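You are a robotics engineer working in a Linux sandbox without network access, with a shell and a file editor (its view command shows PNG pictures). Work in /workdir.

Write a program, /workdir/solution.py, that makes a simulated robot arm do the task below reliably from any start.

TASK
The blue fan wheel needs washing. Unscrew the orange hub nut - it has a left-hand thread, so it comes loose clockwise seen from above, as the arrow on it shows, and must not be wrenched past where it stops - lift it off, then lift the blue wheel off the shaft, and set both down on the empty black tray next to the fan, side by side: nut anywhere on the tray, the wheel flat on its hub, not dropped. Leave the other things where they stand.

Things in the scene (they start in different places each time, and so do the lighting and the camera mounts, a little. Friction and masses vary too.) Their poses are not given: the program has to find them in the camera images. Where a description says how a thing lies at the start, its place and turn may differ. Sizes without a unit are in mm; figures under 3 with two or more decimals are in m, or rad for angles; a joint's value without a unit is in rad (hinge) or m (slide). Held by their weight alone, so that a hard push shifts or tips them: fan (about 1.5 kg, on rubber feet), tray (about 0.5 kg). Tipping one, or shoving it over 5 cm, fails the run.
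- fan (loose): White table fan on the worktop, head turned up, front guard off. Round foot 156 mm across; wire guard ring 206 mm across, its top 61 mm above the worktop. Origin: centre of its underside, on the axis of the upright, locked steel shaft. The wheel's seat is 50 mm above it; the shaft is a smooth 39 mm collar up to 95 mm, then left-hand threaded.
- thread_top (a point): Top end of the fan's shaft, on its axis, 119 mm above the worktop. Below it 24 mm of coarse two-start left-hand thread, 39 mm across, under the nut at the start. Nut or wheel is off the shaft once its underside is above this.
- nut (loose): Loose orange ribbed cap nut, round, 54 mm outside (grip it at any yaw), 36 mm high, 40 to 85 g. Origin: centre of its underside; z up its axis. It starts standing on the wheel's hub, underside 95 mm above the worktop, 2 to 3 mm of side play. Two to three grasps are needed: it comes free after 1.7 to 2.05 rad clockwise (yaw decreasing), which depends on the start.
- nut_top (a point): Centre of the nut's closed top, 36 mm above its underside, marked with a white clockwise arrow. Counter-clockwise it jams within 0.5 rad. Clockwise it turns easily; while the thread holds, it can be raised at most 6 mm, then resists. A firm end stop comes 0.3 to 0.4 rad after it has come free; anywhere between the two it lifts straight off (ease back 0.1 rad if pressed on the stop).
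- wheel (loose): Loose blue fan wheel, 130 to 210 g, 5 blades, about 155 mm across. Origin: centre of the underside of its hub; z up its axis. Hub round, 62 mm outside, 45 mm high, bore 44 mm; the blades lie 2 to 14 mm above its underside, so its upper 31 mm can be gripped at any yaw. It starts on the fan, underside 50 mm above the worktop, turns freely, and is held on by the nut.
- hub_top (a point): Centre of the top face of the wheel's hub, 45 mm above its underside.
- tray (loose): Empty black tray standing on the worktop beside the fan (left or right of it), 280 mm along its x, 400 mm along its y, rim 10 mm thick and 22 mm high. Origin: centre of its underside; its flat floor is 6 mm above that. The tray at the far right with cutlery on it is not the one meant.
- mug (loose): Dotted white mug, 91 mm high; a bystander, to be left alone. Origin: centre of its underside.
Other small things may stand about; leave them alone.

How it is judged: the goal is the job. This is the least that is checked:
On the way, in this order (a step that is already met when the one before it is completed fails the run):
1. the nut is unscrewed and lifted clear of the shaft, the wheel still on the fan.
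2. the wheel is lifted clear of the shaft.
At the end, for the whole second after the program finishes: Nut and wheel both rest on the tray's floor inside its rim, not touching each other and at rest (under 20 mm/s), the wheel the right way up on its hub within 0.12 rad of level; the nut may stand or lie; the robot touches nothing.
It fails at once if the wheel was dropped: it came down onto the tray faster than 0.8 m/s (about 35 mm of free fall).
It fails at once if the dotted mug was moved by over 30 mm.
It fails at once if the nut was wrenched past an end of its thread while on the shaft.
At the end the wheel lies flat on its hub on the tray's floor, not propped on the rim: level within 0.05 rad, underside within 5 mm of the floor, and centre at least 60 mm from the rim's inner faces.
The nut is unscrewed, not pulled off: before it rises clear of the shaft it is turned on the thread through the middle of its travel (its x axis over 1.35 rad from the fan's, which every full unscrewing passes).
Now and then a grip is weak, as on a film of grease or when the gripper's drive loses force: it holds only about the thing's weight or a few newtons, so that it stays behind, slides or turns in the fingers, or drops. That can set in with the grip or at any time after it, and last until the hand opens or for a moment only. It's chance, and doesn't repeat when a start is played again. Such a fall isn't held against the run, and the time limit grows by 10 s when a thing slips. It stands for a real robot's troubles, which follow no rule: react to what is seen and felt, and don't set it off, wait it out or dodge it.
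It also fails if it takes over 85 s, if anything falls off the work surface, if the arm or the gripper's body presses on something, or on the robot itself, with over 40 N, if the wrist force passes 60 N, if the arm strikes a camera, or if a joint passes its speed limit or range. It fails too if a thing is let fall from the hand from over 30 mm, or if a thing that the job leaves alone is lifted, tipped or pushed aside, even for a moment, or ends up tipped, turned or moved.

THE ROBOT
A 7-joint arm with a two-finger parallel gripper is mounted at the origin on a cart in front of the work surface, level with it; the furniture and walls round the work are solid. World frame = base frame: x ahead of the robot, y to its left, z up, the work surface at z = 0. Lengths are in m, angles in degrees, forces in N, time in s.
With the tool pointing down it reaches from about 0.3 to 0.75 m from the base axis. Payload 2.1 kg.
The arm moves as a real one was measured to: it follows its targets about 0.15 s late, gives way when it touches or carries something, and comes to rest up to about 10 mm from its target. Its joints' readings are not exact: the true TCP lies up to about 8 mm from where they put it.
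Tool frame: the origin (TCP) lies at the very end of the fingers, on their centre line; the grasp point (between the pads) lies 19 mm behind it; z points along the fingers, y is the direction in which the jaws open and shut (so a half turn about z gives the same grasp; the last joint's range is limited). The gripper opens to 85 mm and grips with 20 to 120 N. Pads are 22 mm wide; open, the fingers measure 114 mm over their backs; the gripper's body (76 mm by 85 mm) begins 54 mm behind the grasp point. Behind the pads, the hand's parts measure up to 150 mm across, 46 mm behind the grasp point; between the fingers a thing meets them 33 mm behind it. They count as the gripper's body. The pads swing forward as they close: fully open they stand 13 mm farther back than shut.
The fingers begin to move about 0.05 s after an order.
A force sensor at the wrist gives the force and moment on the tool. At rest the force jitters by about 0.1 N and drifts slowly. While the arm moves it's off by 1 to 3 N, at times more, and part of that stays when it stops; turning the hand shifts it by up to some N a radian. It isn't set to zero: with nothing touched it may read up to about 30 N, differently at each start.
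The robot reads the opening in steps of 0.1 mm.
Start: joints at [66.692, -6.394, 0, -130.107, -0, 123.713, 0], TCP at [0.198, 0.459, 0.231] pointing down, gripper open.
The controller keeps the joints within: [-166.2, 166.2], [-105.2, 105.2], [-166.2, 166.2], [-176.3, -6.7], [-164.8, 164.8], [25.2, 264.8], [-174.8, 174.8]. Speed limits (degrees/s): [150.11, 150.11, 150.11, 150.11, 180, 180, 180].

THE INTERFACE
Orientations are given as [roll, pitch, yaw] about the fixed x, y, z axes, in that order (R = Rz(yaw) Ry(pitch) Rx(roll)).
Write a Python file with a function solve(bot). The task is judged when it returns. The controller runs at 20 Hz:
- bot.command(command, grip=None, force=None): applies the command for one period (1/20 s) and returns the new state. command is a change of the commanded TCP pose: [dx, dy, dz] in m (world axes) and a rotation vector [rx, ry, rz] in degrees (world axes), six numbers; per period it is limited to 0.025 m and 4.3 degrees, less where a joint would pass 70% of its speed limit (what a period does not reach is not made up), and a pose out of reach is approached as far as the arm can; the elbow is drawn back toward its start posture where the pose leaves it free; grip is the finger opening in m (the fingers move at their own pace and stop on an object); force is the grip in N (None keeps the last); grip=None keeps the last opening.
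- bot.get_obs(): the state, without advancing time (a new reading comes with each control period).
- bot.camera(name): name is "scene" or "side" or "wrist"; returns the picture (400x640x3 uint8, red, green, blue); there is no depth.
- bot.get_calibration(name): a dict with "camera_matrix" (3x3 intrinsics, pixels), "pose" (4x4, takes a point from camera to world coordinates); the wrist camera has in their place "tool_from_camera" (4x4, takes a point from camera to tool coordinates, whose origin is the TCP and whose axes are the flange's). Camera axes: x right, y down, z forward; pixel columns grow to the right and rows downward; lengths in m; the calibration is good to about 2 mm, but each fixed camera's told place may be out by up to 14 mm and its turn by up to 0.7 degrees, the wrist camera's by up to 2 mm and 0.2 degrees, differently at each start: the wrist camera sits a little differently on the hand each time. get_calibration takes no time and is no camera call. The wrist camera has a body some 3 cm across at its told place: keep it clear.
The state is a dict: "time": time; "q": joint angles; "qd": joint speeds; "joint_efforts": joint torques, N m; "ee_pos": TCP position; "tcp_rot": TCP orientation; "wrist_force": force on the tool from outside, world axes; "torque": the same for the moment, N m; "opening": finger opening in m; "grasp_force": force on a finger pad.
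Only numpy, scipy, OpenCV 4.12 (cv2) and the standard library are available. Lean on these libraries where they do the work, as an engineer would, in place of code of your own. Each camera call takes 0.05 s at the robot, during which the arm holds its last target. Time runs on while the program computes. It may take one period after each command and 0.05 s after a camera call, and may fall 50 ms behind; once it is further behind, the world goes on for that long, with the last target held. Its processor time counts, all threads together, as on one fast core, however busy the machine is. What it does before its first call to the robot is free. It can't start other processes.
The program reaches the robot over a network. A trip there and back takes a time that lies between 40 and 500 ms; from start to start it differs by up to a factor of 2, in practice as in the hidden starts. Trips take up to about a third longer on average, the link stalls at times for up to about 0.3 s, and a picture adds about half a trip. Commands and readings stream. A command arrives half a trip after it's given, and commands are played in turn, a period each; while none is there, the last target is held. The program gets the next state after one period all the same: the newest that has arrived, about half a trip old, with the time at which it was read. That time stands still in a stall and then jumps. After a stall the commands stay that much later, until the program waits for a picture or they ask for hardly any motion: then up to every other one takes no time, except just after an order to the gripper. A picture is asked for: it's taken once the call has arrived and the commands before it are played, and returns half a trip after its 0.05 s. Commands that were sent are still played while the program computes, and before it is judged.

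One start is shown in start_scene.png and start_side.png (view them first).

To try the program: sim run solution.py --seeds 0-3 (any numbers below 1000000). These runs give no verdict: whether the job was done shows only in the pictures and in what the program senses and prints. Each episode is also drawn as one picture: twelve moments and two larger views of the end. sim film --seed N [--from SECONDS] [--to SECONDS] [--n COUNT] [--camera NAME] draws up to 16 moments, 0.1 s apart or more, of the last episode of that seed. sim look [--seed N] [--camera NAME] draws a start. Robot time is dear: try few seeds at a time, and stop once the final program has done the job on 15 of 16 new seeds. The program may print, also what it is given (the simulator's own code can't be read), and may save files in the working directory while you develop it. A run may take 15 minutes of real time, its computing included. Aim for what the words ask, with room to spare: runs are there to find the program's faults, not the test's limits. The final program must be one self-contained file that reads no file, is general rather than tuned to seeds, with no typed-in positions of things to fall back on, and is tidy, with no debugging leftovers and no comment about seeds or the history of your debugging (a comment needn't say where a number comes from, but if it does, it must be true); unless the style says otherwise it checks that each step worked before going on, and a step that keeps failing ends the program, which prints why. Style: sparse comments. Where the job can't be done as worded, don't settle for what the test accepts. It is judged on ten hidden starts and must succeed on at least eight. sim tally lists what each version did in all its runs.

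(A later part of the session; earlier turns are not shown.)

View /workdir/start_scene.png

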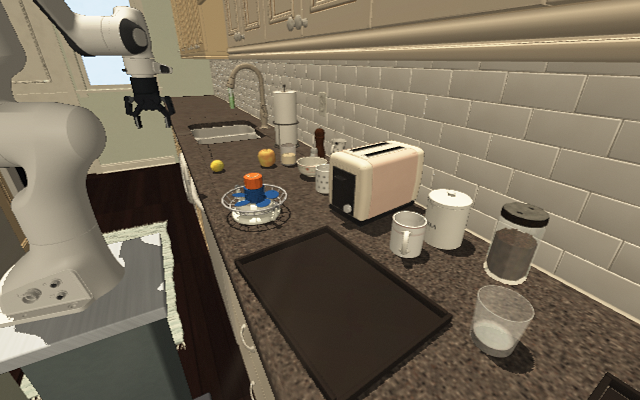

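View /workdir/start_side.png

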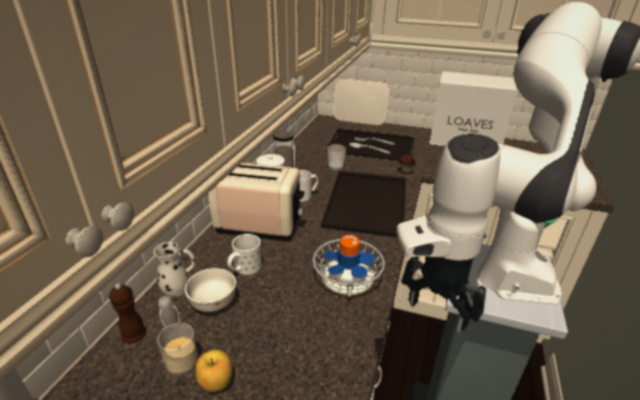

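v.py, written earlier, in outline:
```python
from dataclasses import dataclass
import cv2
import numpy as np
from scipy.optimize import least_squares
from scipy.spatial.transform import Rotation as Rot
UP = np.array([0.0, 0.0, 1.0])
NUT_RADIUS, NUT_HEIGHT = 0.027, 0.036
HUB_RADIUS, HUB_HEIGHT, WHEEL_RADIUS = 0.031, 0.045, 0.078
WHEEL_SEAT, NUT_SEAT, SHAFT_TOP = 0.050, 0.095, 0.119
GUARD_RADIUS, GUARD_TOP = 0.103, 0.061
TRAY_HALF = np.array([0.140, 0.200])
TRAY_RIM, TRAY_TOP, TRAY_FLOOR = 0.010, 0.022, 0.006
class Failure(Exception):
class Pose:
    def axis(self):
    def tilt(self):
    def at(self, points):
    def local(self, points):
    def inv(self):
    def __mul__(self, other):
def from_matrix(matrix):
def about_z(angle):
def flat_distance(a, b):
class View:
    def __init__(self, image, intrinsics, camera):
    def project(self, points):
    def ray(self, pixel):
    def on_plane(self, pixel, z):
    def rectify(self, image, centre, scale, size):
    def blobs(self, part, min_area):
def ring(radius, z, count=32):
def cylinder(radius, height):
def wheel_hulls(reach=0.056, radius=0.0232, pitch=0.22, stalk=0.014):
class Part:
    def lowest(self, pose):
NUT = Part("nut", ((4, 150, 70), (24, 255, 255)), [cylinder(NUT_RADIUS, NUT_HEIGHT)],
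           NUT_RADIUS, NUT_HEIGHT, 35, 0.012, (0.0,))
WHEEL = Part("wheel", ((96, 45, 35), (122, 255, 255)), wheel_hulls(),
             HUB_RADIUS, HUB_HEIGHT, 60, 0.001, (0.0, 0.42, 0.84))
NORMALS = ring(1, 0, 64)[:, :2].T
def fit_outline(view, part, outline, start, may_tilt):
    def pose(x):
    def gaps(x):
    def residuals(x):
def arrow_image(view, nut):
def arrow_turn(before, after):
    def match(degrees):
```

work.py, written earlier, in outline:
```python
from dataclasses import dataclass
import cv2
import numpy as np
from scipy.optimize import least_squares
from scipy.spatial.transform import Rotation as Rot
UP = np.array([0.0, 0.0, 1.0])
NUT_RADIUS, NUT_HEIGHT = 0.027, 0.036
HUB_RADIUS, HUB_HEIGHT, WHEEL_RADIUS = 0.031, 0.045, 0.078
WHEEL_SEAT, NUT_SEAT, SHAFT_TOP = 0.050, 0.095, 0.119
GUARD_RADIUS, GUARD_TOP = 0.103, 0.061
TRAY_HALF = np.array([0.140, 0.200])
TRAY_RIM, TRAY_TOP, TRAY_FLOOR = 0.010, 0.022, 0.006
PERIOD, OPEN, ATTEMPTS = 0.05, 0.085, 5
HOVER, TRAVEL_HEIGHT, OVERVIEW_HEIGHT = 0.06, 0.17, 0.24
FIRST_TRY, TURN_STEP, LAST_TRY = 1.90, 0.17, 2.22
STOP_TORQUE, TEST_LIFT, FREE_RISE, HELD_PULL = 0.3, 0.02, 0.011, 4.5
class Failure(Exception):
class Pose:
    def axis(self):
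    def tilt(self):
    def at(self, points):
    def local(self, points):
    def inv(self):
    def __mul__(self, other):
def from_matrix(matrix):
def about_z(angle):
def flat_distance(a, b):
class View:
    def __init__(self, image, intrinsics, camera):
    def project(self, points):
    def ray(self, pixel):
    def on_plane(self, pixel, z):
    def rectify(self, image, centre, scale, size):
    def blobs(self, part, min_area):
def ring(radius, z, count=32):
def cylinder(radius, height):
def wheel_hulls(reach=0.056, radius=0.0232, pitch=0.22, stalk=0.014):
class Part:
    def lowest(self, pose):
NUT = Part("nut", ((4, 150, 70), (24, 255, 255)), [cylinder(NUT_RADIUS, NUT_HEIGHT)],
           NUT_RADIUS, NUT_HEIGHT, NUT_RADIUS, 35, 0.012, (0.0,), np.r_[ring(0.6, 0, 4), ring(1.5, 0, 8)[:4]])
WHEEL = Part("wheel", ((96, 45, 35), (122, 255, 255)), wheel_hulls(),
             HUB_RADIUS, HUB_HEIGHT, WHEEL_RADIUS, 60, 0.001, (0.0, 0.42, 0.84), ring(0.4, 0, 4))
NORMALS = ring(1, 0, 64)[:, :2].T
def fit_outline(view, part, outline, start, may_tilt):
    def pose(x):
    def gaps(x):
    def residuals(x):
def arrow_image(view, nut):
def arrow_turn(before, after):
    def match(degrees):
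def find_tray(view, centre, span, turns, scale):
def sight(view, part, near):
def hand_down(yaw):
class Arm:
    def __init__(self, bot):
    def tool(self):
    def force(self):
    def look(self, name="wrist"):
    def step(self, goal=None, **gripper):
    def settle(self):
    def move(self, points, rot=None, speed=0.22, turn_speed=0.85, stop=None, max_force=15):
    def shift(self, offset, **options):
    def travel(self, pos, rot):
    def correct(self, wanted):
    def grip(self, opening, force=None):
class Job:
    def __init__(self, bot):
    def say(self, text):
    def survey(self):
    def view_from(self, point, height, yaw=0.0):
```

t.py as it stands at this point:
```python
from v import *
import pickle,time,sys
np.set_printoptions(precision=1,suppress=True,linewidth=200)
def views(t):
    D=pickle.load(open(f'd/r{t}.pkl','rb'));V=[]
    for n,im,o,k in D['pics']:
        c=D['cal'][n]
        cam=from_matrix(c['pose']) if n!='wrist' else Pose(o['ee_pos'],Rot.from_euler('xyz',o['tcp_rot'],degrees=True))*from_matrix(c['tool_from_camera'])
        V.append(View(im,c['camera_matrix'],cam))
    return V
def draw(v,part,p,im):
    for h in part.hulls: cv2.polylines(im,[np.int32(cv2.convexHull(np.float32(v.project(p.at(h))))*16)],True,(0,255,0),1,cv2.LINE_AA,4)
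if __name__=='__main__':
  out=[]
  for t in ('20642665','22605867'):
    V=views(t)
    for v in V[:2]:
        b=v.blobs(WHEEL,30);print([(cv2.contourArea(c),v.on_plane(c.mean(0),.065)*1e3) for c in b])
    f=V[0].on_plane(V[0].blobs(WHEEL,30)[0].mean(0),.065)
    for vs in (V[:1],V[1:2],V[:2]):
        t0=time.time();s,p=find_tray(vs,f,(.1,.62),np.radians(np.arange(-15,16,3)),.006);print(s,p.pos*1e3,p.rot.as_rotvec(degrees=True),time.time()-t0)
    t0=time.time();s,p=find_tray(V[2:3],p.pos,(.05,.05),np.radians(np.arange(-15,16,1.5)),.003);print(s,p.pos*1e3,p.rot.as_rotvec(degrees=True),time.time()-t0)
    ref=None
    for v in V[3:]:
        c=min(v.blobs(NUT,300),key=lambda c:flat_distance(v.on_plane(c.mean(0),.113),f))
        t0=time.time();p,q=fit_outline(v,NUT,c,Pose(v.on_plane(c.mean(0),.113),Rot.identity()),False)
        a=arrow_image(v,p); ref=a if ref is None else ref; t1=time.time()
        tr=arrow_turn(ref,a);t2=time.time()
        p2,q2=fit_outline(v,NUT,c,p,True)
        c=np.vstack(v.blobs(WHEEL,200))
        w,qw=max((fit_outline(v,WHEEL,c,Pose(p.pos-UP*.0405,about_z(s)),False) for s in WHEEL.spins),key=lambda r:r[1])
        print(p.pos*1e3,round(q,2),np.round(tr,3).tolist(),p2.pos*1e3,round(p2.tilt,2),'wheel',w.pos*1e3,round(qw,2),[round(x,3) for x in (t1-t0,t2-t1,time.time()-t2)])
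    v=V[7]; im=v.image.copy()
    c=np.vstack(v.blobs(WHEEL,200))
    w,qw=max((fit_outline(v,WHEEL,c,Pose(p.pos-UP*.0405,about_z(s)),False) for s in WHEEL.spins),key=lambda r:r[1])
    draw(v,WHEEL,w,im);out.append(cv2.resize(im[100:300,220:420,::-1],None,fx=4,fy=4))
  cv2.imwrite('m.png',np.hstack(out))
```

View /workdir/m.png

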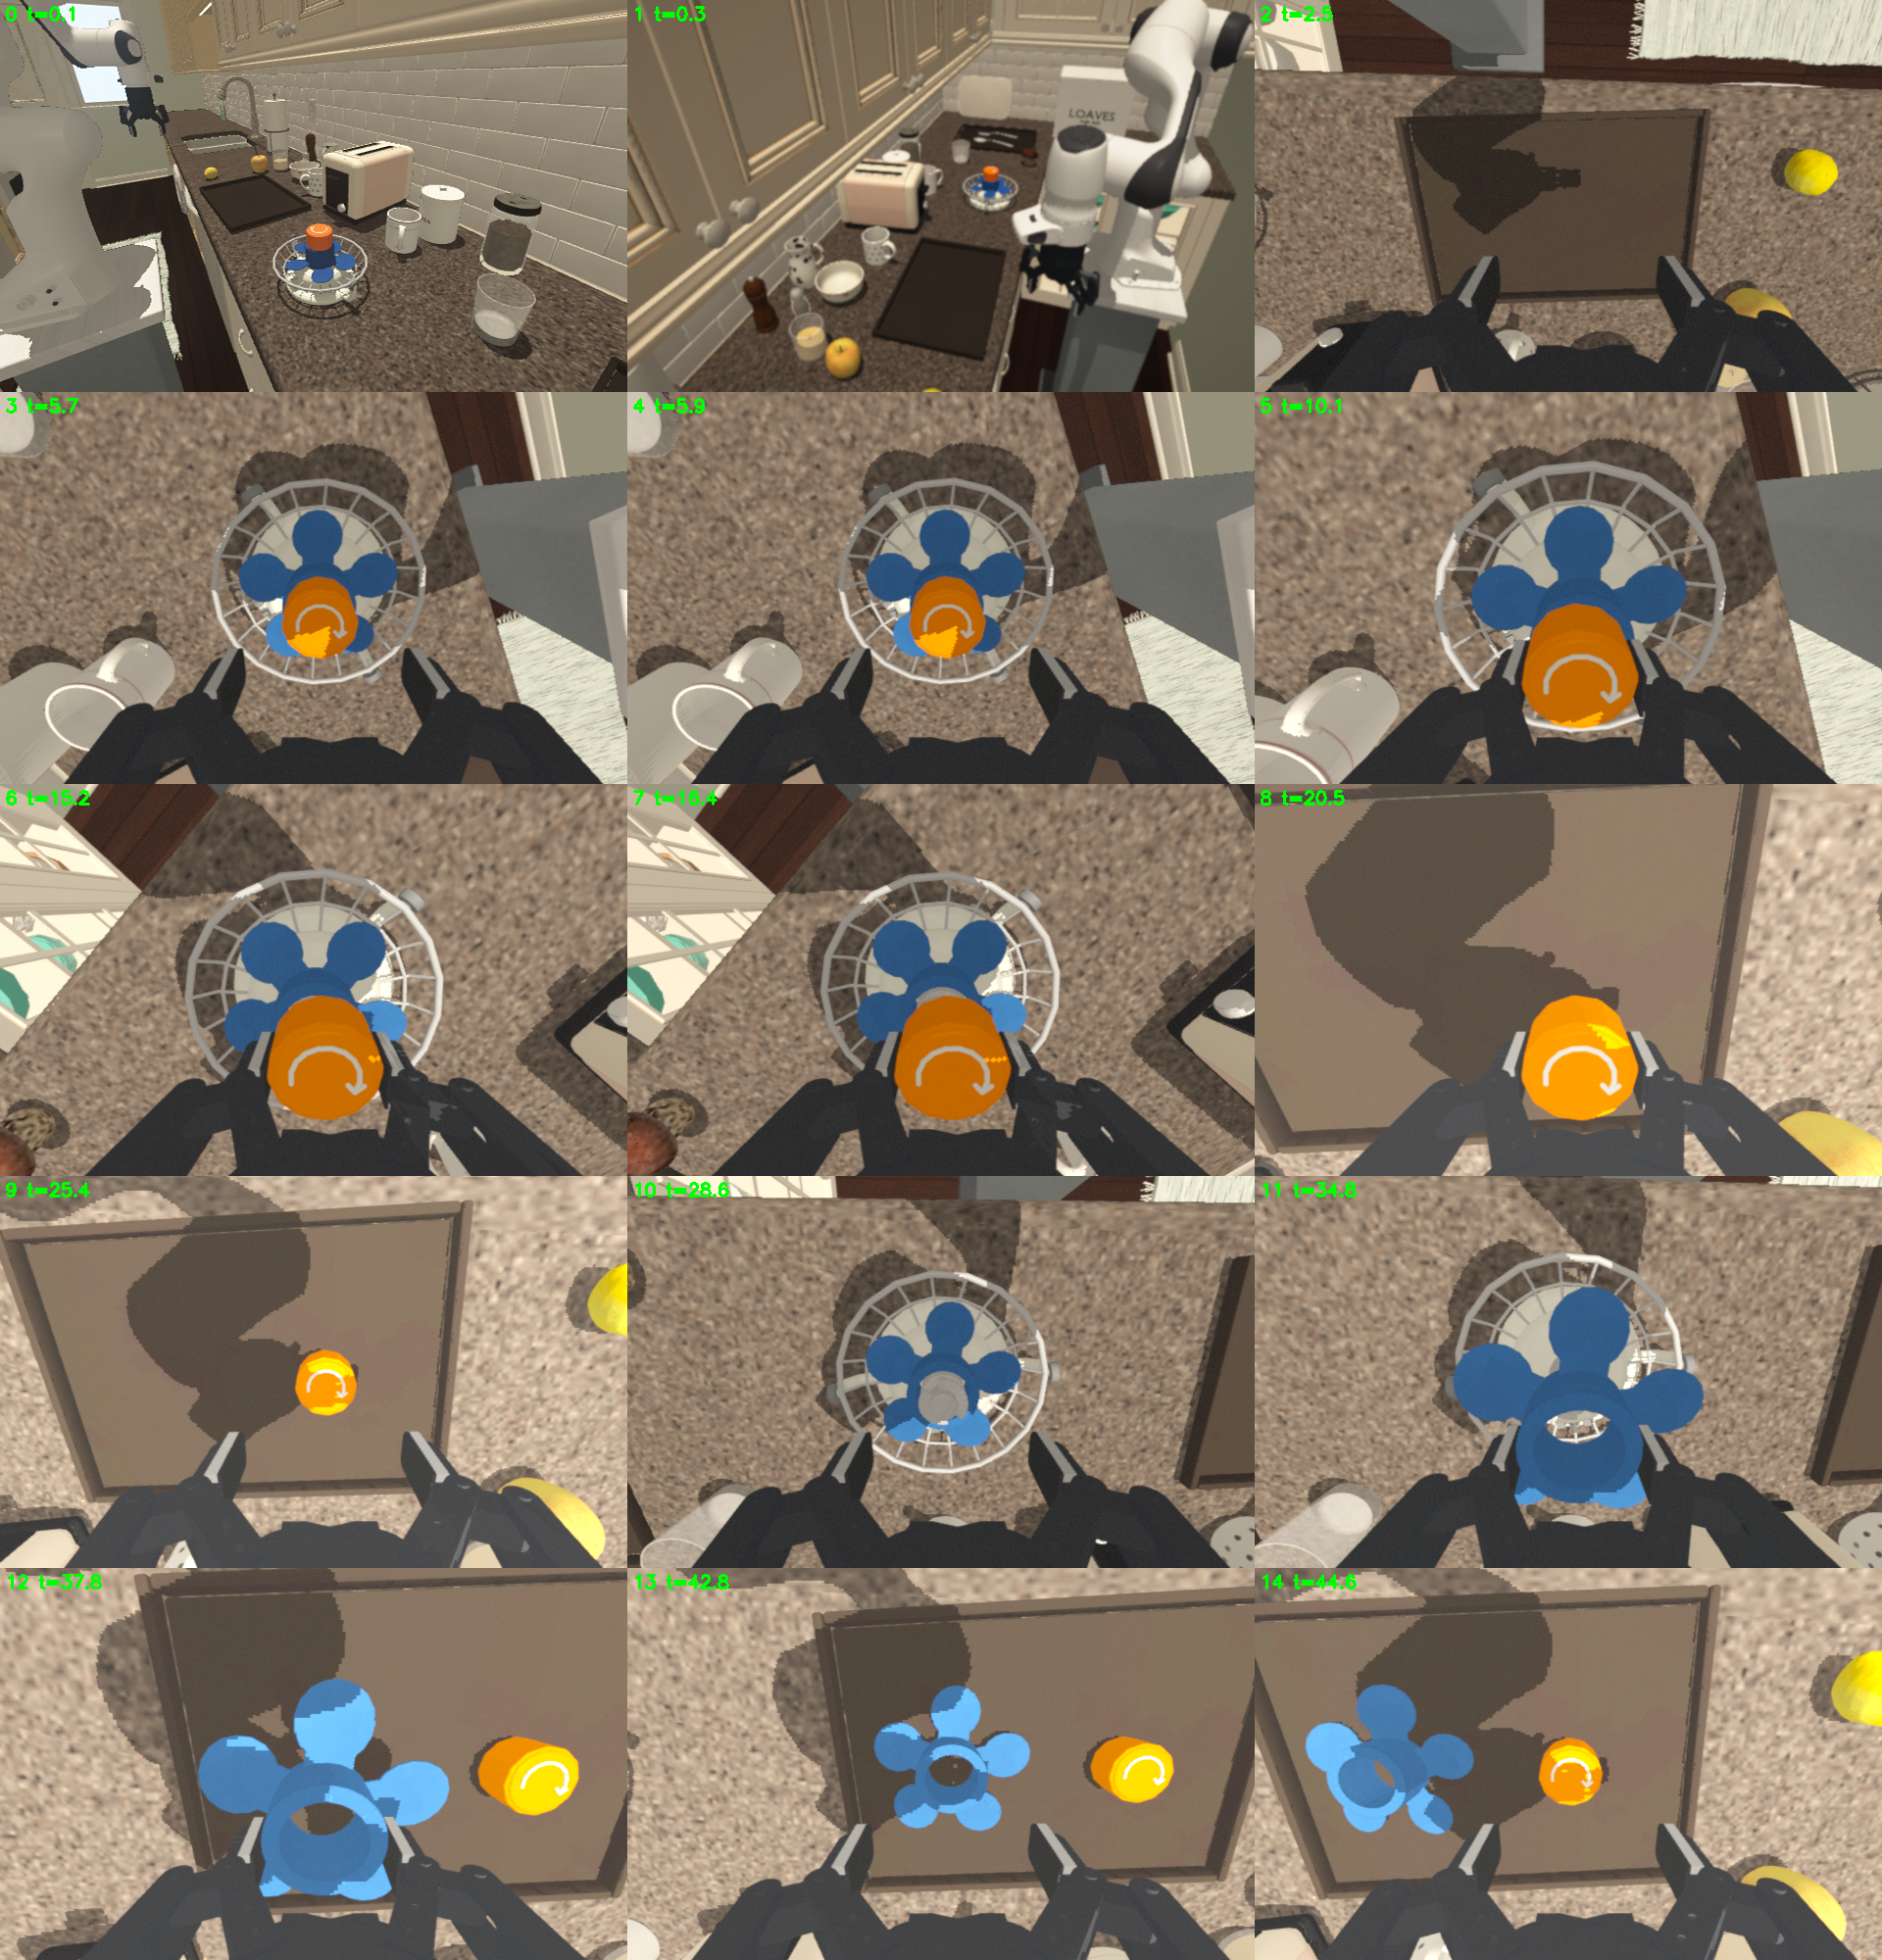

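```bash
cd /workdir; sed -i 's/^from v import \*/from work import */' t.py; cat > t2.py <<'E'
from t import *
import work
V=views('20642665')
near={10:[.4718,-.2518,.0725],11:[.472,-.249,.159],12:[.4876,.1776,.0898],13:[.4855,.173,.03],14:[.4855,.173,.03]}
for kw in [dict(pitch=p,reach=r,radius=b,stalk=s) for p in (.22,-.22,0.1) for r,b in ((.056,.0232),(.055,.0235),(.054,.024)) for s in (.014,)]+[dict(stalk=.012),dict(stalk=.016)]:
    WHEEL.hulls=wheel_hulls(**kw);r=[]
    for i,n in near.items():
        c=np.vstack(V[i].blobs(WHEEL,250))
        w,q=max((fit_outline(V[i],WHEEL,c,Pose(np.array(n),about_z(s)),False) for s in WHEEL.spins),key=lambda r:r[1]);r+=['%.2f %.1f|'%(q,w.pos[2]*1e3)]
    print(kw,*r)
NUT.colour=((4,150,70),(32,255,255))
for i in (2,3,5,8,9,12,13,14):
    v=V[i]
    for b in v.blobs(NUT,250):
        m=cv2.fillPoly(np.zeros((400,640),np.uint8),[b],1)>0
        p,q=fit_outline(v,NUT,b,Pose(v.on_plane(b.mean(0),.03 if i>8 else .1),Rot.identity()),False)
        print(i,b.mean(0),np.percentile(v.hsv[m][:,0],[10,50,90]),np.percentile(v.hsv[m][:,1],[10,50,90]),p.pos*1e3,round(q,2))
E
OMP_NUM_THREADS=1 python3 t2.py
```

```text
{'pitch': 0.22, 'reach': 0.056, 'radius': 0.0232, 'stalk': 0.014} 0.88 72.4| 0.68 159.2| 0.52 89.8| 0.74 30.5| 0.74 32.5|
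{'pitch': 0.22, 'reach': 0.055, 'radius': 0.0235, 'stalk': 0.014} 0.93 73.9| 0.76 160.1| 0.60 90.3| 0.84 32.1| 0.80 33.7|
{'pitch': 0.22, 'reach': 0.054, 'radius': 0.024, 'stalk': 0.014} 0.91 74.6| 0.74 160.5| 0.67 90.6| 0.92 32.8| 0.84 34.3|
{'pitch': -0.22, 'reach': 0.056, 'radius': 0.0232, 'stalk': 0.014} 0.63 72.9| 0.40 159.1| 0.39 89.1| 0.63 30.6| 0.41 32.7|
{'pitch': -0.22, 'reach': 0.055, 'radius': 0.0235, 'stalk': 0.014} 0.62 73.7| 0.39 159.9| 0.40 89.8| 0.65 32.2| 0.40 33.6|
{'pitch': -0.22, 'reach': 0.054, 'radius': 0.024, 'stalk': 0.014} 0.60 74.0| 0.39 160.3| 0.39 90.4| 0.64 32.6| 0.40 34.2|
{'pitch': 0.1, 'reach': 0.056, 'radius': 0.0232, 'stalk': 0.014} 0.89 71.8| 0.69 159.0| 0.60 89.3| 0.80 29.9| 0.76 32.2|
{'pitch': 0.1, 'reach': 0.055, 'radius': 0.0235, 'stalk': 0.014} 0.91 73.2| 0.73 159.8| 0.65 90.0| 0.88 31.5| 0.82 33.5|
{'pitch': 0.1, 'reach': 0.054, 'radius': 0.024, 'stalk': 0.014} 0.86 74.0| 0.66 160.4| 0.67 90.5| 0.92 32.2| 0.86 34.2|
{'stalk': 0.012} 0.84 72.3| 0.65 159.2| 0.51 89.8| 0.72 30.5| 0.72 32.5|
{'stalk': 0.016} 0.88 72.3| 0.69 159.1| 0.55 89.8| 0.79 30.4| 0.76 32.3|
2 [566.9 175.2] [25. 26. 27.] [190. 254. 255.] [420.3 628.4  -8.4] 0.55
2 [513.1 310.3] [19. 22. 23.] [162. 168. 171.] [609.4 556.3  54. ] 0.31
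3 [325.5 230.5] [15. 16. 21.] [168.3 255.  255. ] [ 470.4 -248.7  112.6] 0.93
5 [330.2 281.3] [16. 16. 16.] [191. 255. 255.] [ 472.9 -249.5  115.1] 0.78
8 [330.1 280.8] [18. 19. 20.] [181. 255. 255.] [483.7 346.5  85.7] 0.84
9 [331.8 210.9] [17. 18. 28.] [156. 255. 255.] [479.5 341.5  30.1] 0.94
9 [625.1 127.5] [26. 27. 29.] [166. 185. 255.] [405.  577.7  61.8] 0.55
12 [539.1 210.1] [18. 26. 27.] [182. 255. 255.] [482.2 341.4  24.6] 0.88
13 [514.9 204.2] [17. 25. 27.] [169. 255. 255.] [482.4 339.5  26.2] 0.92
14 [321.5 207.9] [17. 18. 28.] [154. 255. 255.] [479.6 341.4  30.1] 0.93
14 [620.5 124.1] [26. 27. 30.] [168. 196. 255.] [405.9 580.4  57.2] 0.57
```

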